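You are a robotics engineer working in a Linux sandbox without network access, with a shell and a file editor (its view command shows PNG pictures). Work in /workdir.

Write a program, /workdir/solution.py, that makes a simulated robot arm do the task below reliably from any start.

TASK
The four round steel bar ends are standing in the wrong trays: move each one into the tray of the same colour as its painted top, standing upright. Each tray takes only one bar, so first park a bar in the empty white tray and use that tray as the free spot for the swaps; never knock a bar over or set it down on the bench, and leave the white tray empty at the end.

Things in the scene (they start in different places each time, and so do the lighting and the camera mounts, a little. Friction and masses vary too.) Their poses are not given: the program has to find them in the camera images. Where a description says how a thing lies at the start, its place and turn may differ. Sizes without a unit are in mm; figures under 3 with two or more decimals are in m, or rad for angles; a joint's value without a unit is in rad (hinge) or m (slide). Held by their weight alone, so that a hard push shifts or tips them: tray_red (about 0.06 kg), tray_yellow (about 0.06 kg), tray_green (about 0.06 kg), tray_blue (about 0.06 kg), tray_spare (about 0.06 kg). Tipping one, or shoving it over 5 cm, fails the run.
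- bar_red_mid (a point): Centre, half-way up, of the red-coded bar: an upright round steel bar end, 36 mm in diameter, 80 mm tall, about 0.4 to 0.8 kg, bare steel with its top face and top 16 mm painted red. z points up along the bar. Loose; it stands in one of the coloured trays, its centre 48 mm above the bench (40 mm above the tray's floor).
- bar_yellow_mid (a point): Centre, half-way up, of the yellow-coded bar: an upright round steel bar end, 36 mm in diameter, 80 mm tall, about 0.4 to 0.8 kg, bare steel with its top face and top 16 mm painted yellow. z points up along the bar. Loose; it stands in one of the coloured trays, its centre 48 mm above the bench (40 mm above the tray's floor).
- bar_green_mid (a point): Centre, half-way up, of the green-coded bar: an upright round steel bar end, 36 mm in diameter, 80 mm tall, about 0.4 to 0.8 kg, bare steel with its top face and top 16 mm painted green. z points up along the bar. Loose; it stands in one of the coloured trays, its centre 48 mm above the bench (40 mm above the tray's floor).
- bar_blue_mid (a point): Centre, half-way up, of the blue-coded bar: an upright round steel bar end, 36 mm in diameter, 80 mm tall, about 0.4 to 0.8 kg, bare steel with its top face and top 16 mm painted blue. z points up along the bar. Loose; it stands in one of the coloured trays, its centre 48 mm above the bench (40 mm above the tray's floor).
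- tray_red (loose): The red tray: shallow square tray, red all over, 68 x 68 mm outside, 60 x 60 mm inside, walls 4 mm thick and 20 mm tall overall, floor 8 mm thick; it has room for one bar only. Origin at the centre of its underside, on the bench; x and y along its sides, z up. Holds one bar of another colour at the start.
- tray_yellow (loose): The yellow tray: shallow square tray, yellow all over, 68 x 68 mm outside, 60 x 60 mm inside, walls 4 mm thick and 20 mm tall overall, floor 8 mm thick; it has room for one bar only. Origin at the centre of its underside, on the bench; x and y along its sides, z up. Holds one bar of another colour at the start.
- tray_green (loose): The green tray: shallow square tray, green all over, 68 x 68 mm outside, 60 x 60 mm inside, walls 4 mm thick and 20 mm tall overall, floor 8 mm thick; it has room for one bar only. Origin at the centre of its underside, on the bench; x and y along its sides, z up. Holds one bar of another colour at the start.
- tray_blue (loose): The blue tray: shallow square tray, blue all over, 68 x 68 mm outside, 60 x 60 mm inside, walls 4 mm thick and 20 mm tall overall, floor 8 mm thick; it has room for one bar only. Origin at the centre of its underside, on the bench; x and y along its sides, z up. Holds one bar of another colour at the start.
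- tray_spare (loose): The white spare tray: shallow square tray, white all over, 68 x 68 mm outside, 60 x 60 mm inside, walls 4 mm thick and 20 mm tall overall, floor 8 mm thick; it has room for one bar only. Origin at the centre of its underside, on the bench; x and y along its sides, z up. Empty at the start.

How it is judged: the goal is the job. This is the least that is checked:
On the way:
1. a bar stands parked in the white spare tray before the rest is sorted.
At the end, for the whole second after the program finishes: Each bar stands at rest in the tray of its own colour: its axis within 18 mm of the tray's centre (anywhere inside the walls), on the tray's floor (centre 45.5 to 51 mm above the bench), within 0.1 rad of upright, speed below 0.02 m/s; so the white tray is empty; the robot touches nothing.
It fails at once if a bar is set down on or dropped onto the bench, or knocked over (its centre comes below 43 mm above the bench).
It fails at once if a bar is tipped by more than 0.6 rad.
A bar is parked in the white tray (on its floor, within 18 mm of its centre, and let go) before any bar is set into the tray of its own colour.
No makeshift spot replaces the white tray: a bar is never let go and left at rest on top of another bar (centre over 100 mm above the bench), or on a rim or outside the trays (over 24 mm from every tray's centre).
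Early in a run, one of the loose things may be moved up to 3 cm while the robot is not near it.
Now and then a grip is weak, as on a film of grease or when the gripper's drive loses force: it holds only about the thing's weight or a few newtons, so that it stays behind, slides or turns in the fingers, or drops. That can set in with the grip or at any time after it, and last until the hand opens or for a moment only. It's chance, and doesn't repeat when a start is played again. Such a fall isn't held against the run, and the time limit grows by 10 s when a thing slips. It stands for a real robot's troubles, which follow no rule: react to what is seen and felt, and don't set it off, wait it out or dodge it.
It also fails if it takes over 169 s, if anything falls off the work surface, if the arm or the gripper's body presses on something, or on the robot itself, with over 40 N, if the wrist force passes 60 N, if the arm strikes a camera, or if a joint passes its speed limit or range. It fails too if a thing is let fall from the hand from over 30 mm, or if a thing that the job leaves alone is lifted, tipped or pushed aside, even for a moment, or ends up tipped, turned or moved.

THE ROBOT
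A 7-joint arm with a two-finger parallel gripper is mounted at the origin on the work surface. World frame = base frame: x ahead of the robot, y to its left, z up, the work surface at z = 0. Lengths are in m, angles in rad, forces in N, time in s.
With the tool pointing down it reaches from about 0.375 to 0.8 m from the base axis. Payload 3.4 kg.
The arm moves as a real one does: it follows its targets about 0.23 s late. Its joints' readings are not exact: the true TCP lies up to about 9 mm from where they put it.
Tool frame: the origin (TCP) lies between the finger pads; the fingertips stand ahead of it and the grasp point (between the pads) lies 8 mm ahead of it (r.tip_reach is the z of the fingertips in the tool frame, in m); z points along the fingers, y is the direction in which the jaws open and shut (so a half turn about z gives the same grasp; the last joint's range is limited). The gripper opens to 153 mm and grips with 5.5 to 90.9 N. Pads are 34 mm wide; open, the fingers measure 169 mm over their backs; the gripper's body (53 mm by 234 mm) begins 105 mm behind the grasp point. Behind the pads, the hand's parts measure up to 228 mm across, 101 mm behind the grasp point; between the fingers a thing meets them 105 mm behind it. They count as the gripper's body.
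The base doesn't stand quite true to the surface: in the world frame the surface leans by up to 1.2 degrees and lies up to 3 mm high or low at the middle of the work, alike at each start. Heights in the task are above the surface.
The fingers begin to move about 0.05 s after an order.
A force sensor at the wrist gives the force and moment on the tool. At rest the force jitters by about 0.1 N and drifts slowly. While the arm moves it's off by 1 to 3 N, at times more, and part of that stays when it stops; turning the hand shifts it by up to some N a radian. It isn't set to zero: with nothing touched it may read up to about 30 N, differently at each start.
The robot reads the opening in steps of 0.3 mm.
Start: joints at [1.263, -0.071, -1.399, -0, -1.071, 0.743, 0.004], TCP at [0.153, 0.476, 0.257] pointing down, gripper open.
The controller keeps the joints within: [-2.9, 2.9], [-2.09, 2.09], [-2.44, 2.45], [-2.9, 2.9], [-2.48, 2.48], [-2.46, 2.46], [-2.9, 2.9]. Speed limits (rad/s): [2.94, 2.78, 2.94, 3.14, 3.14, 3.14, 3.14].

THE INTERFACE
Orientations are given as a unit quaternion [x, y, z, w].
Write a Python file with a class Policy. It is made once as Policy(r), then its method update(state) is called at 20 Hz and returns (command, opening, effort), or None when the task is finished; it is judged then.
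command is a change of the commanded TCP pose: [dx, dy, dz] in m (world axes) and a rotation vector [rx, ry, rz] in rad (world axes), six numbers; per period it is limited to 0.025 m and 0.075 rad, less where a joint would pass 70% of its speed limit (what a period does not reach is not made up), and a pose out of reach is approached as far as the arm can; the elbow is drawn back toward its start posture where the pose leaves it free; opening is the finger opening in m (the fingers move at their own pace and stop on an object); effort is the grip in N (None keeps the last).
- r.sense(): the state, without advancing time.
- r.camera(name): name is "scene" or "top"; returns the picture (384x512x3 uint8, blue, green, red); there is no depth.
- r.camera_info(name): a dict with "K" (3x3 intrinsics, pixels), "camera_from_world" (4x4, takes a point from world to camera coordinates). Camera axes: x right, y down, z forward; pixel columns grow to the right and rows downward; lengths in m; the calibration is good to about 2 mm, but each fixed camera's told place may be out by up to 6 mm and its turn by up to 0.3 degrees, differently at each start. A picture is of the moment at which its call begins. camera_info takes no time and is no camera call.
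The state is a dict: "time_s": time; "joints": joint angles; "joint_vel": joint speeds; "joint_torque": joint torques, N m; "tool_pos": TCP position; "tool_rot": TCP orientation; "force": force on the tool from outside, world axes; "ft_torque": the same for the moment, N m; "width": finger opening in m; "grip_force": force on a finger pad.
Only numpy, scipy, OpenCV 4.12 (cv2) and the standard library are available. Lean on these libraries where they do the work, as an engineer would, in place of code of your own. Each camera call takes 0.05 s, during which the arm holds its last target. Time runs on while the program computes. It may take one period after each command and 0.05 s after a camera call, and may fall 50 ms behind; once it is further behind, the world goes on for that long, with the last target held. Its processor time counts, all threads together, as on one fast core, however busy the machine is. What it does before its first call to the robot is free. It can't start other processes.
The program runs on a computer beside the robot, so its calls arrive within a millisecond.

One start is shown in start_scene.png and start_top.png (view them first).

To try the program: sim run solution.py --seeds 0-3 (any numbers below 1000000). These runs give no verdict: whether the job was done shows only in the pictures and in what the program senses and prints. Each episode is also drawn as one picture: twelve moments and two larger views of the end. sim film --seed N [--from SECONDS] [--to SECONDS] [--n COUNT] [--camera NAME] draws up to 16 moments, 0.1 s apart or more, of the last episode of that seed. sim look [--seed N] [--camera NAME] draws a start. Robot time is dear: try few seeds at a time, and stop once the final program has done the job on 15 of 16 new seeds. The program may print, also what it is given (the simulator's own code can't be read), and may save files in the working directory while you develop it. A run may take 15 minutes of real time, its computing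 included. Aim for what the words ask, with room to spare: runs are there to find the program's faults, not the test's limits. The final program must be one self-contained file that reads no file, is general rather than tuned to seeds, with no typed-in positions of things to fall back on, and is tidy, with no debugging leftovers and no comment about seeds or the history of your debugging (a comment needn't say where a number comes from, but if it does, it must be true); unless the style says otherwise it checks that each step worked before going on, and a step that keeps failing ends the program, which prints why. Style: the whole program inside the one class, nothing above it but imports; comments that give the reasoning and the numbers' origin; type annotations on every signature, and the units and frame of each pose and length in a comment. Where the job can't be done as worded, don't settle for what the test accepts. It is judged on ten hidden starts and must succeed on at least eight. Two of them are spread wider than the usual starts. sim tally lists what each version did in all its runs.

View /workdir/start_scene.png

View /workdir/start_top.png

```bash
cd /workdir; ls -la; sim --help; sim run --help; sim look --help; sim film --help; nproc; python3 -V
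```

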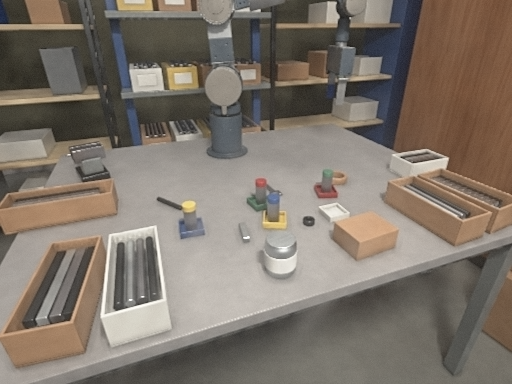

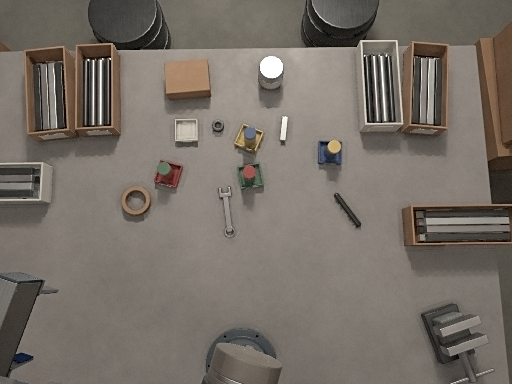

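```text
total 536
drwxr-xr-x  3 agent agent   4096 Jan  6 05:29 .
drwxr-xr-x 23 root  root    4096 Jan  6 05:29 ..
drwxr-xr-x  2 agent agent   4096 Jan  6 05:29 pics
-rw-r--r--  1 agent agent 280132 Jan  1  1970 start_scene.png
-rw-r--r--  1 agent agent 252381 Jan  1  1970 start_top.png
usage: sim [-h] {run,look,film,tally} ...

positional arguments:
  {run,look,film,tally}

options:
  -h, --help            show this help message and exit
usage: sim run [-h] [--seeds SEEDS] [--film] program

positional arguments:
  program

options:
  -h, --help     show this help message and exit
  --seeds SEEDS
  --film
usage: sim look [-h] [--seed SEED] [--camera CAMERA]

options:
  -h, --help       show this help message and exit
  --seed SEED
  --camera CAMERA
usage: sim film [-h] [--seed SEED] [--from START] [--to STOP] [--n N]
                [--camera CAMERA]

options:
  -h, --help       show this help message and exit
  --seed SEED
  --from START
  --to STOP
  --n N
  --camera CAMERA
4
Python 3.13.15
```

```bash
cd /workdir; for s in 0 1 2; do sim look --seed $s; sim look --seed $s --camera top; done; ls -la pics; python3 -c "import cv2,scipy,matplotlib"; sim tally
```

```text
picture: /workdir/pics/look_1.png
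picture: /workdir/pics/look_2.png
picture: /workdir/pics/look_3.png
picture: /workdir/pics/look_4.png
picture: /workdir/pics/look_5.png
picture: /workdir/pics/look_6.png
total 1628
drwxr-xr-x 2 agent agent   4096 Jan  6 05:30 .
drwxr-xr-x 3 agent agent   4096 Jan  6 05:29 ..
-rw-r--r-- 1 agent agent 291749 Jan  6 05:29 look_1.png
-rw-r--r-- 1 agent agent 249337 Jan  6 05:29 look_2.png
-rw-r--r-- 1 agent agent 300463 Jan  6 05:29 look_3.png
-rw-r--r-- 1 agent agent 253067 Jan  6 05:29 look_4.png
-rw-r--r-- 1 agent agent 295204 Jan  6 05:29 look_5.png
-rw-r--r-- 1 agent agent 255147 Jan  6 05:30 look_6.png
no runs yet
Traceback (most recent call last):
  File "<string>", line 1, in <module>
    import cv2,scipy,matplotlib
ModuleNotFoundError: No module named 'matplotlib'
```

```bash
cd /workdir; for s in 3 4 5 6 7 8 9 10 11; do sim look --seed $s; sim look --seed $s --camera top; done >/dev/null; python3 -c "
import cv2,numpy as np
for k in range(2):
  T=[cv2.imread(f'pics/look_{2*i+2}.png') for i in range(6*k,6*k+6)]
  S=[cv2.imread(f'pics/look_{2*i+1}.png') for i in range(6*k,6*k+6)]
  print(T[0].shape)
  cv2.imwrite(f'm{k}.png',np.vstack([np.hstack(T[:3]),np.hstack(S[:3]),np.hstack(T[3:]),np.hstack(S[3:])]))
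"
```

View /workdir/m0.png

View /workdir/m1.png

```text
(384, 512, 3)
(384, 512, 3)
```

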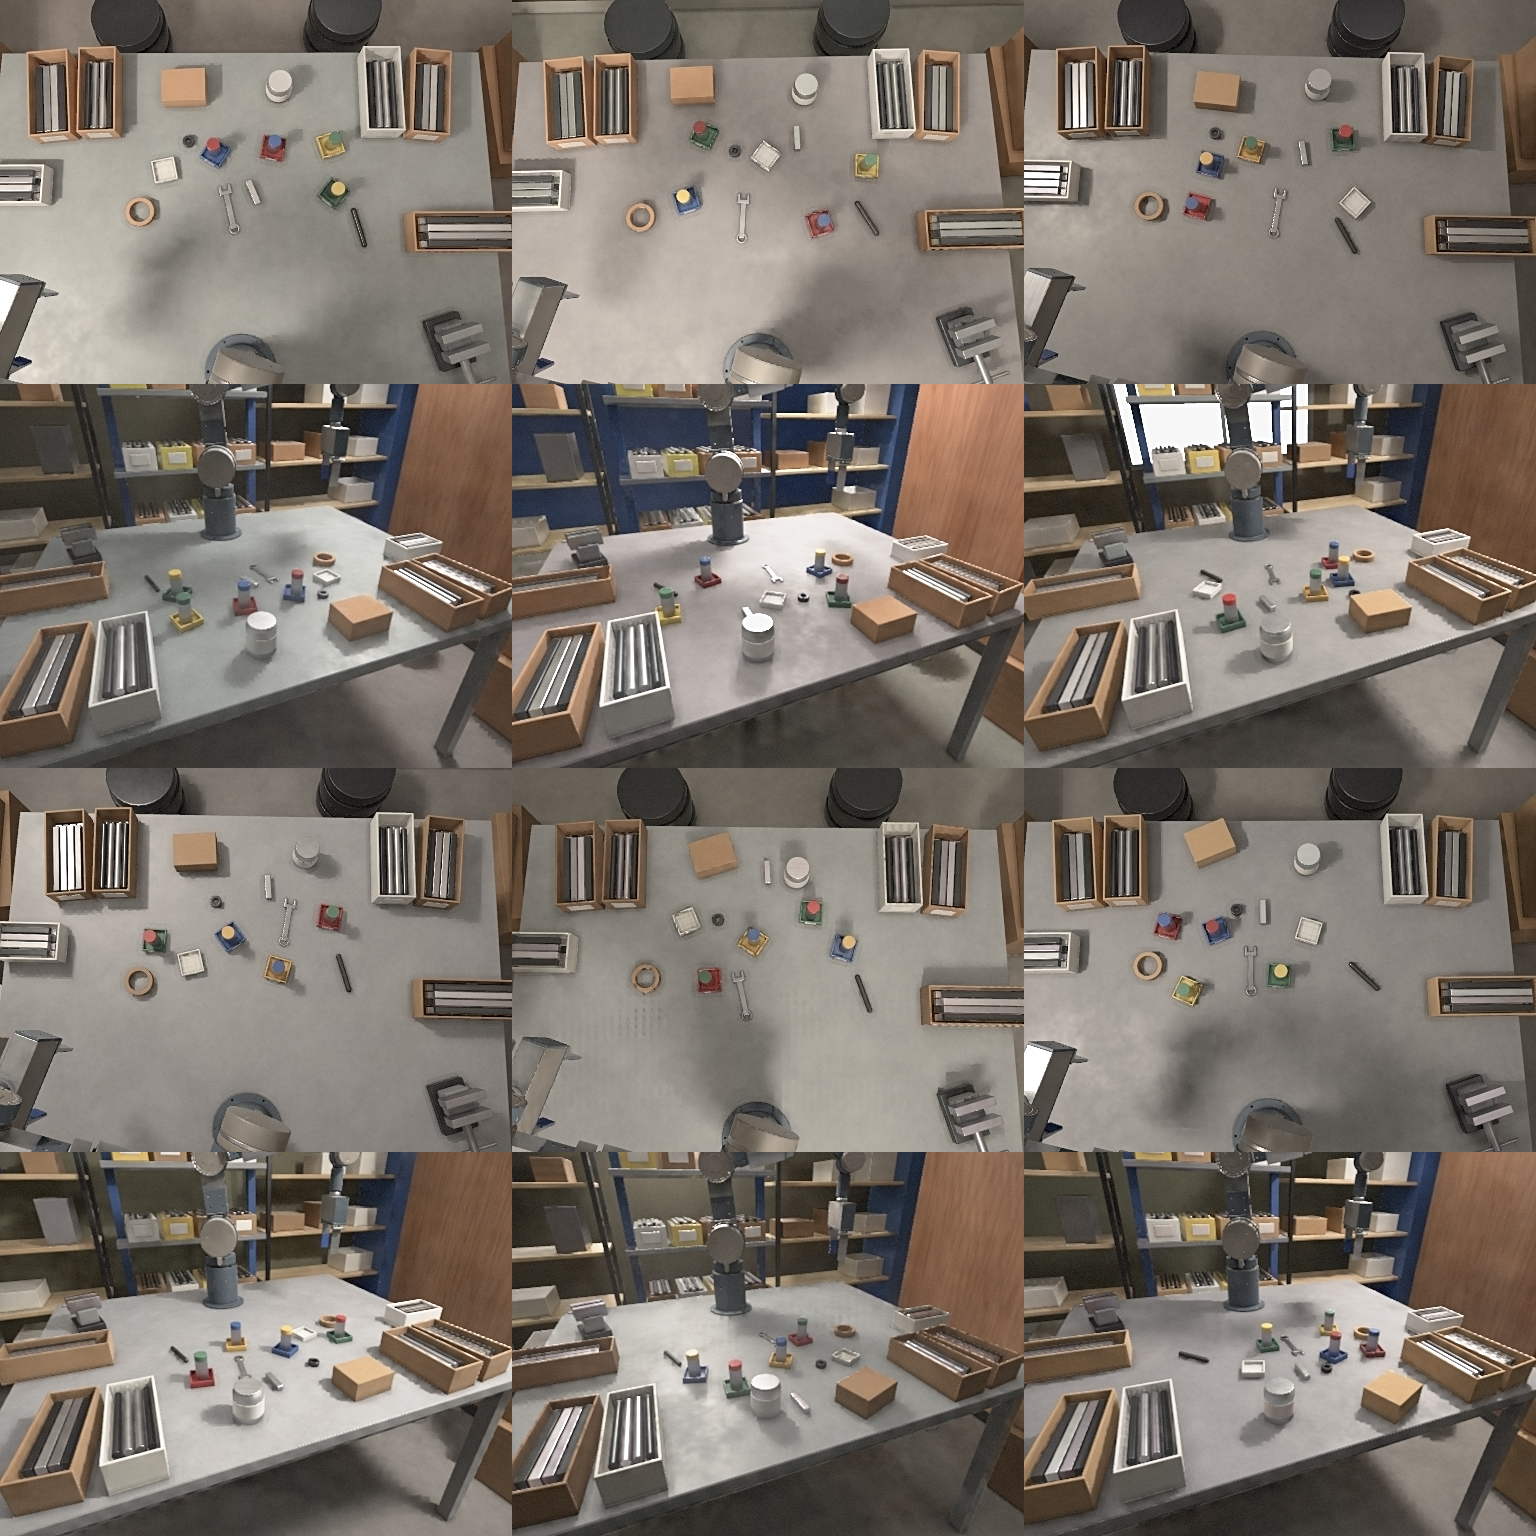

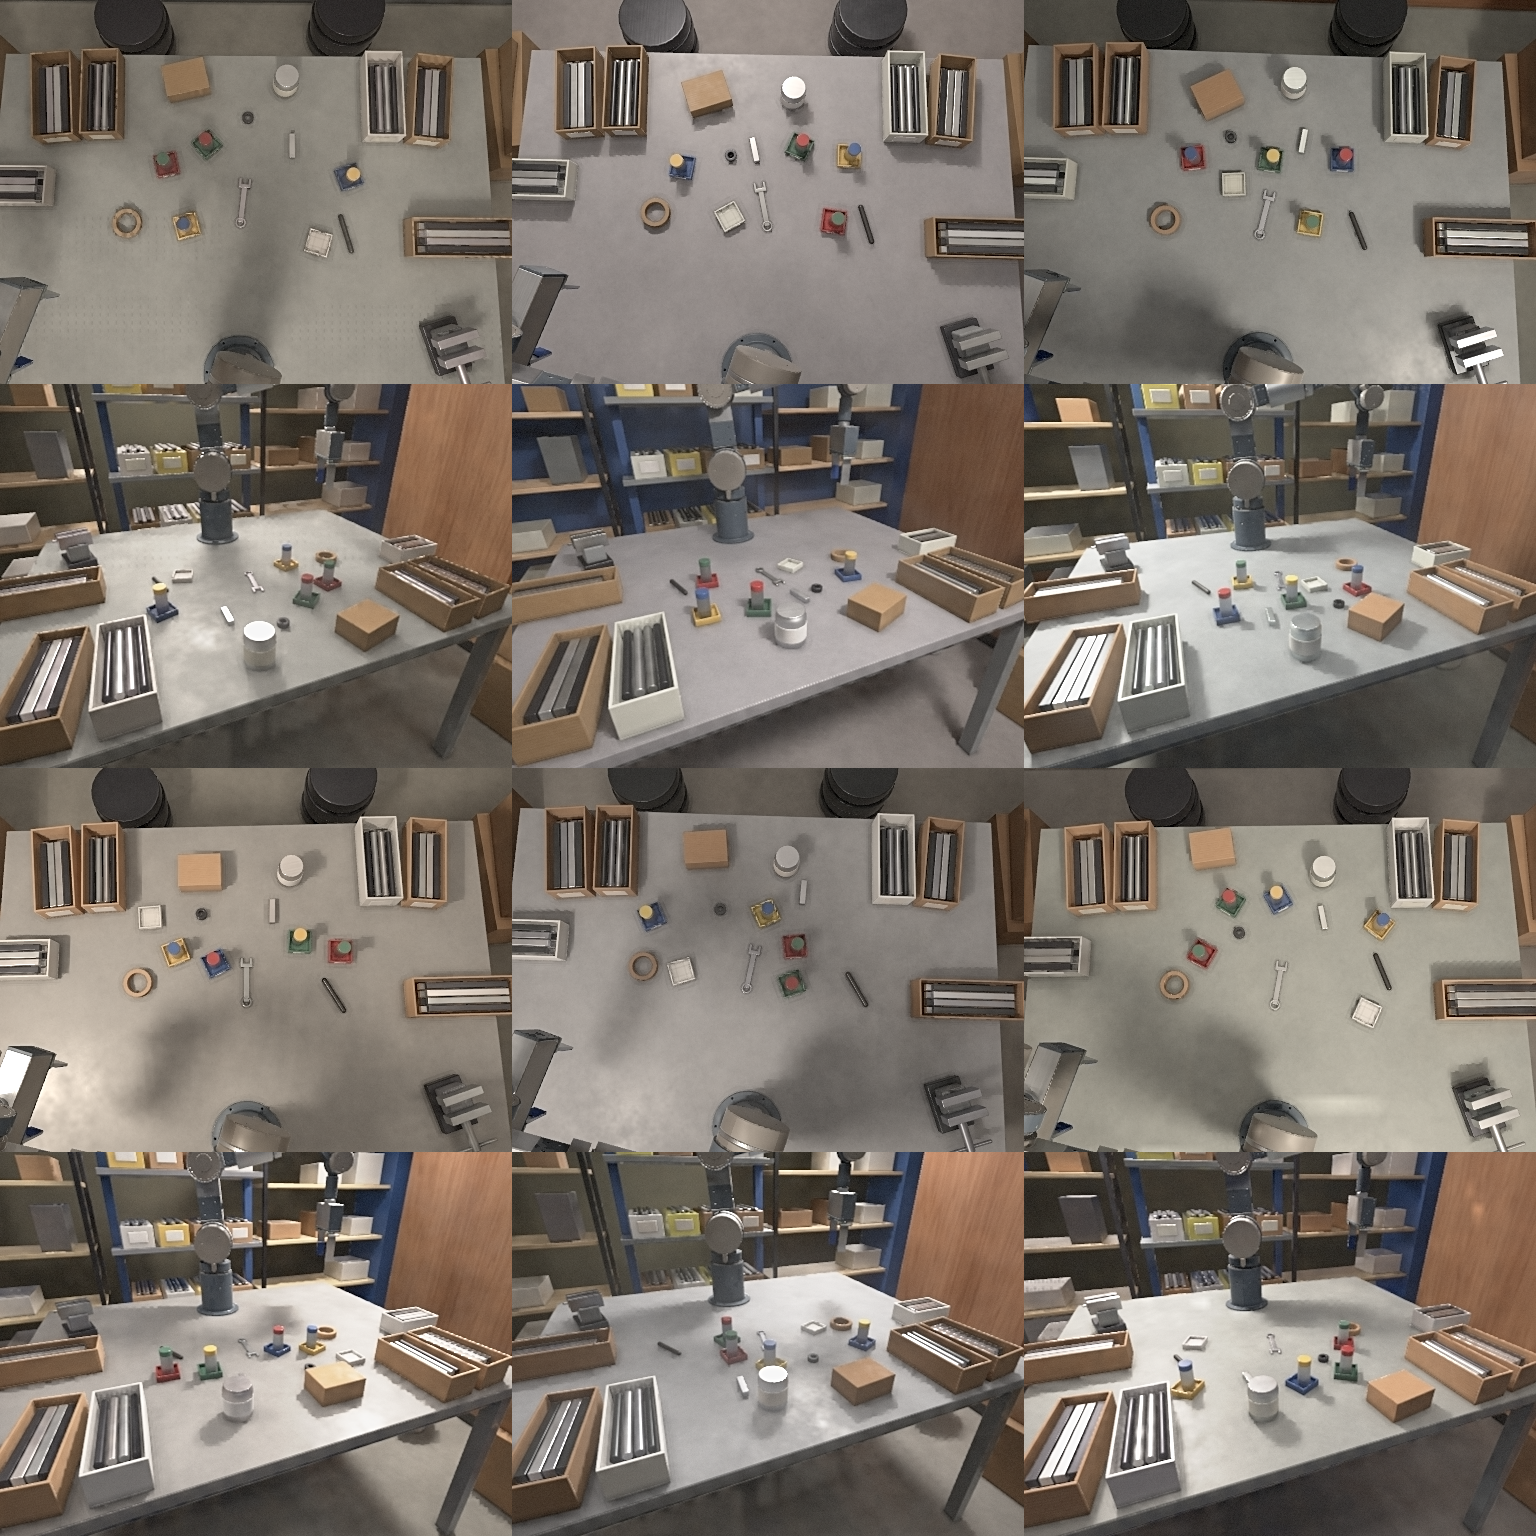

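```bash
cd /workdir; mkdir -p d; cat > probe.py <<'E'
import numpy as np, cv2, pickle
from scipy.spatial.transform import Rotation as R
class Policy:
    def __init__(s,r):
        s.r=r; s.g=None; s.log=[]; s.shots=[]
    def shot(s):
        s.shots.append((s.r.sense(),s.r.camera('top'),s.r.camera('scene')))
    def go(s,p,yaw,w,hold=14):
        p=np.array(p); Rt=R.from_euler('z',yaw)*R.from_euler('x',np.pi)
        p0=s.p.copy(); R0=s.R; rv=(Rt*R0.inv()).as_rotvec()
        n=int(max(np.linalg.norm(p-p0)/0.012,np.linalg.norm(rv)/0.035,4))
        for i in range(1,n+1):
            u=i/n; u=u*u*(3-2*u)
            q=p0+(p-p0)*u; Rq=R.from_rotvec(rv*u)*R0
            c=np.r_[q-s.p,(Rq*s.R.inv()).as_rotvec()]; s.p=q; s.R=Rq
            yield c,w,40
        for i in range(hold): yield np.zeros(6),w,40
        print(np.round(s.st['time_s'],2),p,np.round(s.st['tool_pos']-p,4),np.round(s.st['joints'],2),np.round((R.from_quat(s.st['tool_rot'])*Rt.inv()).as_rotvec(),3),np.round(s.st['force'],1),s.st['width'])
    def run(s):
        s.p=np.array(s.st['tool_pos']); s.R=R.from_quat(s.st['tool_rot'])
        print(s.st, s.r.tip_reach, s.R.as_matrix(), dir(s.r))
        s.info={n:s.r.camera_info(n) for n in('top','scene')}; print(s.info)
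        for i in range(4): s.shot()
        y0=np.arctan2(s.R.as_matrix()[1,0],s.R.as_matrix()[0,0]); print(y0)
        for p,y,w in [([.45,.25,.16],y0,.07),([.55,0,.14],y0-.8,.07),([.55,0,.14],y0-1.6,.036),([.55,0,.14],y0-2.4,.036),([.68,-.25,.14],y0-2.4,.036),([.42,-.2,.14],y0-1.6,.0)]:
            yield from s.go(p,y,w); s.shot()
        pickle.dump((s.info,s.log,s.shots),open('d/probe.pkl','wb'))
    def update(s,st):
        s.st=st
        if s.g is None: s.g=s.run()
        c=next(s.g,None); s.log.append((st,s.p.copy())); return c
E
sim run probe.py --seeds 0
```

```text
seed 0: ran (13.65 s)
  peaks (forces smoothed over 0.04 s; joint_speed as a share of its limit): {'wrist_N': 1.49, 'joint_speed': 0.36}
  printed:
    {'time_s': 0.0, 'joints': array([ 1.26268681e+00, -7.04901345e-02, -1.39949837e+00,  8.43362578e-05,
           -1.07123741e+00,  7.42745868e-01,  3.72581036e-03]), 'joint_vel': array([-0.00161691, -0.00075318, -0.00143206, -0.00015982,  0.00039248,
            0.00251552,  0.00033601]), 'joint_torque': array([-3.47688667e-02, -3.69516837e+01,  4.12213681e+01, -1.39121545e+00,
            3.20696477e+00,  4.78156322e-02,  3.85407728e-03]), 'tool_pos': array([0.15323795, 0.4755072 , 0.2568419 ]), 'tool_rot': array([-5.88732948e-01,  8.08327301e-01, -3.80878109e-04, -5.88058583e-04]), 'force': array([  6.19895825,  11.9138957 , -19.95574261]), 'ft_torque': array([ 0.52268874, -0.05661538,  0.12709598]), 'grip_force': 0.0, 'width': 0.152991} 0.019 [[-3.06786341e-01 -9.51778277e-01 -5.02216629e-04]
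     [-9.51777381e-01  3.06786742e-01 -1.30816727e-03]
     [ 1.39915860e-03  7.66705777e-05 -9.99999018e-01]] ['Unreachable', '__class__', '__delattr__', '__dict__', '__dir__', '__doc__', '__eq__', '__format__', '__ge__', '__getattribute__', '__getstate__', '__gt__', '__hash__', '__init__', '__init_subclass__', '__le__', '__lt__', '__module__', '__ne__', '__new__', '__reduce__', '__reduce_ex__', '__repr__', '__setattr__', '__sizeof__', '__str__', '__subclasshook__', '__weakref__', 'camera', 'camera_info', 'sense', 'tip_reach']
    {'top': {'K': array([[465.26140894,   0.        , 249.51223109],
           [  0.        , 465.26140894, 185.5270082 ],
           [  0.        ,   0.        ,   1.        ]]), 'camera_from_world': array([[-0.00729585, -0.99994565,  0.00744777, -0.02197941],
           [-0.98455662,  0.00588037, -0.17496765,  0.51993166],
           [ 0.17491434, -0.00860928, -0.98454601,  1.29765651],
           [ 0.        ,  0.        ,  0.        ,  1.        ]])}, 'scene': {'K': array([[308.77134152,   0.        , 256.10440487],
           [  0.        , 308.77134152, 186.82164476],
           [  0.        ,   0.        ,   1.        ]]), 'camera_from_world': array([[ 3.56258276e-01,  9.34386629e-01, -1.29142359e-03,
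            -1.70252355e-01],
           [ 4.31340903e-01, -1.65685225e-01, -8.86844649e-01,
            -1.69775111e-01],
           [-8.28869752e-01,  3.15388702e-01, -4.62065905e-01,
             1.48192297e+00],
           [ 0.00000000e+00,  0.00000000e+00,  0.00000000e+00,
             1.00000000e+00]])}}
    -1.8826113503349258
    2.7 [0.45 0.25 0.16] [-0.0002  0.0007  0.0008] [ 0.51 -0.02 -1.54  0.   -1.01  0.61 -0.75] [ 0.001 -0.001  0.001] [  6.1  12.2 -20.3] 0.069954
    4.6 [0.55 0.   0.14] [0.     0.0011 0.0008] [ 0.    0.09 -1.48  0.   -0.95  0.62 -0.46] [ 0.001 -0.001  0.001] [  6.8  11.8 -20.2] 0.069954
    6.5 [0.55 0.   0.14] [0.0001 0.0002 0.0006] [ 0.    0.09 -1.47 -0.   -0.95  0.62  0.35] [-0.001 -0.001  0.   ] [  6.9  11.3 -20.1] 0.036045
    8.4 [0.55 0.   0.14] [0.0003 0.0003 0.0006] [ 0.01  0.1  -1.47 -0.   -0.95  0.62  1.15] [-0.001 -0.001  0.   ] [  6.4  10.4 -19.9] 0.036045
    10.35 [ 0.68 -0.25  0.14] [0.0001 0.0005 0.0013] [-0.35  0.62 -0.89 -0.   -0.72  0.91  0.79] [-0.002 -0.001  0.   ] [  6.5  10.2 -20. ] 0.036045
    12.25 [ 0.42 -0.2   0.14] [0.0004 0.0004 0.0004] [-0.44 -0.15 -1.7   0.   -1.06  0.53 -0.1 ] [-0.    -0.001  0.   ] [  7.   11.2 -20.1] 0.000534
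seed 0 drawn, picture: /workdir/pics/film_1_0.png
1 run
```

```bash
cd /workdir; python3 -c "
import pickle,cv2,numpy as np
np.set_printoptions(precision=4,suppress=True,linewidth=200)
info,log,sh=pickle.load(open('d/probe.pkl','rb'))
for n in info: print(np.linalg.inv(info[n]['camera_from_world'])[:3,3])
cv2.imwrite('a.png',np.vstack([np.hstack([s[1] for s in sh[4:7]]),np.hstack([s[2] for s in sh[4:7]]),np.hstack([s[1] for s in sh[7:]]),np.hstack([s[2] for s in sh[7:]])]))
print((sh[0][1].astype(float)-sh[1][1]).std())
a=np.mean([s[1] for s in sh[:4]],0).astype(np.uint8)
cv2.imwrite('b.png',np.vstack([cv2.resize(x[115:225,135:365],None,fx=6,fy=6,interpolation=cv2.INTER_NEAREST) for x in (sh[0][1],a)]))
for st,p in log[:80:2]: print(round(st['time_s'],2),p,st['tool_pos'],st['force'],st['ft_torque'],st['width'])
"
```

View /workdir/a.png

View /workdir/b.png

```text
[ 0.2848 -0.0139  1.3687]
[ 1.3622 -0.3364  0.534 ]
1.9616106205488628
0.0 [0.1541 0.4749 0.2566] [0.1532 0.4755 0.2568] [  6.199   11.9139 -19.9557] [ 0.5227 -0.0566  0.1271] 0.152991
0.5 [0.1606 0.4699 0.2544] [0.1532 0.4755 0.2568] [  6.1855  11.8526 -19.9662] [ 0.5257 -0.0573  0.1246] 0.14818499999999998
0.6 [0.1727 0.4607 0.2505] [0.1538 0.4752 0.2568] [  5.4641  12.0536 -19.9929] [ 0.5416 -0.007   0.1239] 0.128961
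0.7 [0.1896 0.4479 0.245 ] [0.1577 0.473  0.2558] [  4.725   12.6461 -19.802 ] [0.5921 0.0304 0.1288] 0.107067
0.8 [0.2105 0.432  0.2382] [0.1665 0.4663 0.2531] [  4.8949  12.88   -20.0092] [0.582  0.0225 0.1233] 0.084906
0.9 [0.2343 0.4139 0.2304] [0.1803 0.4558 0.2486] [  5.031   12.0866 -20.1036] [0.5634 0.0117 0.126 ] 0.071823
1.0 [0.2604 0.3941 0.2219] [0.1982 0.4423 0.2428] [  5.63    12.6107 -20.5542] [0.5674 0.0103 0.1309] 0.07022099999999999
1.1 [0.2877 0.3733 0.213 ] [0.2197 0.4262 0.2359] [  5.7175  12.3593 -20.2098] [ 0.5593 -0.0119  0.1261] 0.069954
1.2 [0.3155 0.3522 0.2039] [0.2438 0.408  0.228 ] [  6.6499  13.1491 -20.3998] [ 0.5454 -0.0288  0.1287] 0.069954
1.3 [0.3429 0.3314 0.195 ] [0.2697 0.3881 0.2195] [  4.8051  12.1433 -20.2105] [ 0.5556 -0.045   0.1298] 0.069954
1.4 [0.3689 0.3116 0.1865] [0.2965 0.3672 0.2107] [  6.0151  13.4875 -20.5128] [ 0.528  -0.051   0.1301] 0.069954
1.5 [0.3928 0.2935 0.1787] [0.3237 0.3466 0.2022] [  6.4366  13.0478 -20.1405] [ 0.5277 -0.0682  0.1239] 0.069954
1.6 [0.4136 0.2777 0.1719] [0.3502 0.3263 0.1937] [  6.3673  12.889  -19.9211] [ 0.5162 -0.0872  0.1314] 0.069954
1.7 [0.4305 0.2648 0.1664] [0.3749 0.3069 0.1853] [  6.3682  11.8219 -20.1744] [ 0.4891 -0.0947  0.1284] 0.069954
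1.8 [0.4427 0.2556 0.1624] [0.397  0.2891 0.1773] [  5.939   11.9826 -20.604 ] [ 0.4719 -0.1093  0.1138] 0.069954
1.9 [0.4491 0.2506 0.1603] [0.4161 0.274  0.1708] [  7.0857  11.342  -20.325 ] [ 0.4713 -0.1258  0.1199] 0.069954
2.0 [0.45 0.25 0.16] [0.4312 0.2622 0.1658] [  6.7446  11.377  -20.2524] [ 0.4717 -0.1268  0.1256] 0.069954
2.1 [0.45 0.25 0.16] [0.4414 0.2544 0.1625] [  6.6124  11.3264 -20.1228] [ 0.443  -0.1348  0.1198] 0.069954
2.2 [0.45 0.25 0.16] [0.4465 0.2515 0.1613] [  6.097   11.6678 -20.2385] [ 0.4823 -0.1104  0.1242] 0.069954
2.3 [0.45 0.25 0.16] [0.4483 0.2513 0.1612] [  5.7852  12.421  -20.0019] [ 0.5129 -0.0679  0.1282] 0.069954
2.4 [0.45 0.25 0.16] [0.4489 0.2514 0.1612] [  5.868   12.2484 -20.2951] [ 0.5088 -0.0514  0.1247] 0.069954
2.5 [0.45 0.25 0.16] [0.4493 0.2513 0.1611] [  5.8304  12.0331 -20.167 ] [ 0.5104 -0.0597  0.1287] 0.069954
2.6 [0.45 0.25 0.16] [0.4496 0.251  0.1609] [  6.0006  12.0076 -20.1377] [ 0.514  -0.0665  0.1245] 0.069954
2.7 [0.4506 0.2485 0.1599] [0.4498 0.2507 0.1608] [  6.1173  12.1945 -20.3457] [ 0.5135 -0.0693  0.1263] 0.069954
2.9 [0.4551 0.2373 0.159 ] [0.4501 0.2504 0.1607] [  6.2189  11.9824 -20.206 ] [ 0.518  -0.0633  0.1231] 0.069954
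3.0 [0.4631 0.2171 0.1574] [0.4507 0.2493 0.1607] [  5.5292  12.1882 -19.912 ] [ 0.5809 -0.0292  0.1213] 0.069954
3.1 [0.4739 0.1902 0.1552] [0.4539 0.2433 0.1602] [  6.1383  14.0675 -19.6406] [ 0.6327 -0.0225  0.1343] 0.069954
3.2 [0.4865 0.1587 0.1527] [0.4599 0.2289 0.159 ] [  5.2704  12.6482 -20.1378] [ 0.6218 -0.0312  0.1259] 0.069954
3.3 [0.5   0.125 0.15 ] [0.4686 0.2071 0.1571] [  6.044   12.4136 -20.4431] [ 0.6197 -0.0504  0.1271] 0.069954
3.4 [0.5135 0.0913 0.1473] [0.4792 0.1796 0.1551] [  5.1358  11.8902 -19.4816] [ 0.5928 -0.0554  0.1217] 0.069954
3.5 [0.5261 0.0598 0.1448] [0.4918 0.1485 0.1528] [  7.1131  12.761  -20.9081] [ 0.5855 -0.1189  0.1205] 0.069954
3.6 [0.5369 0.0329 0.1426] [0.505  0.1158 0.1499] [  5.4965  11.9014 -21.4922] [ 0.5413 -0.1295  0.111 ] 0.069954
3.7 [0.5449 0.0127 0.141 ] [0.5179 0.0837 0.1472] [  6.6531  10.8724 -19.66  ] [ 0.5151 -0.1769  0.1018] 0.069954
3.8 [0.5494 0.0015 0.1401] [0.5294 0.0543 0.1449] [  7.3384  10.6246 -19.4811] [ 0.4962 -0.2031  0.0849] 0.069954
3.9 [0.55 0.   0.14] [0.5388 0.0298 0.1429] [  7.2332  10.2277 -21.0932] [ 0.4591 -0.2241  0.0848] 0.069954
4.0 [0.55 0.   0.14] [0.5452 0.0127 0.1415] [  6.3926  10.933  -20.3646] [ 0.4353 -0.2498  0.0735] 0.069954
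4.1 [0.55 0.   0.14] [0.5482 0.0046 0.1408] [  7.0605  10.5354 -20.194 ] [ 0.4821 -0.2442  0.0724] 0.069954
4.2 [0.55 0.   0.14] [0.5491 0.0026 0.1407] [  6.8305  11.5679 -19.9164] [ 0.5518 -0.2175  0.0829] 0.069954
4.3 [0.55 0.   0.14] [0.5495 0.0024 0.1408] [  6.8712  11.7923 -20.0817] [ 0.5772 -0.2202  0.0733] 0.069954
4.4 [0.55 0.   0.14] [0.5498 0.0021 0.1409] [  6.4117  11.8537 -20.1919] [ 0.5762 -0.2105  0.0783] 0.069954
```

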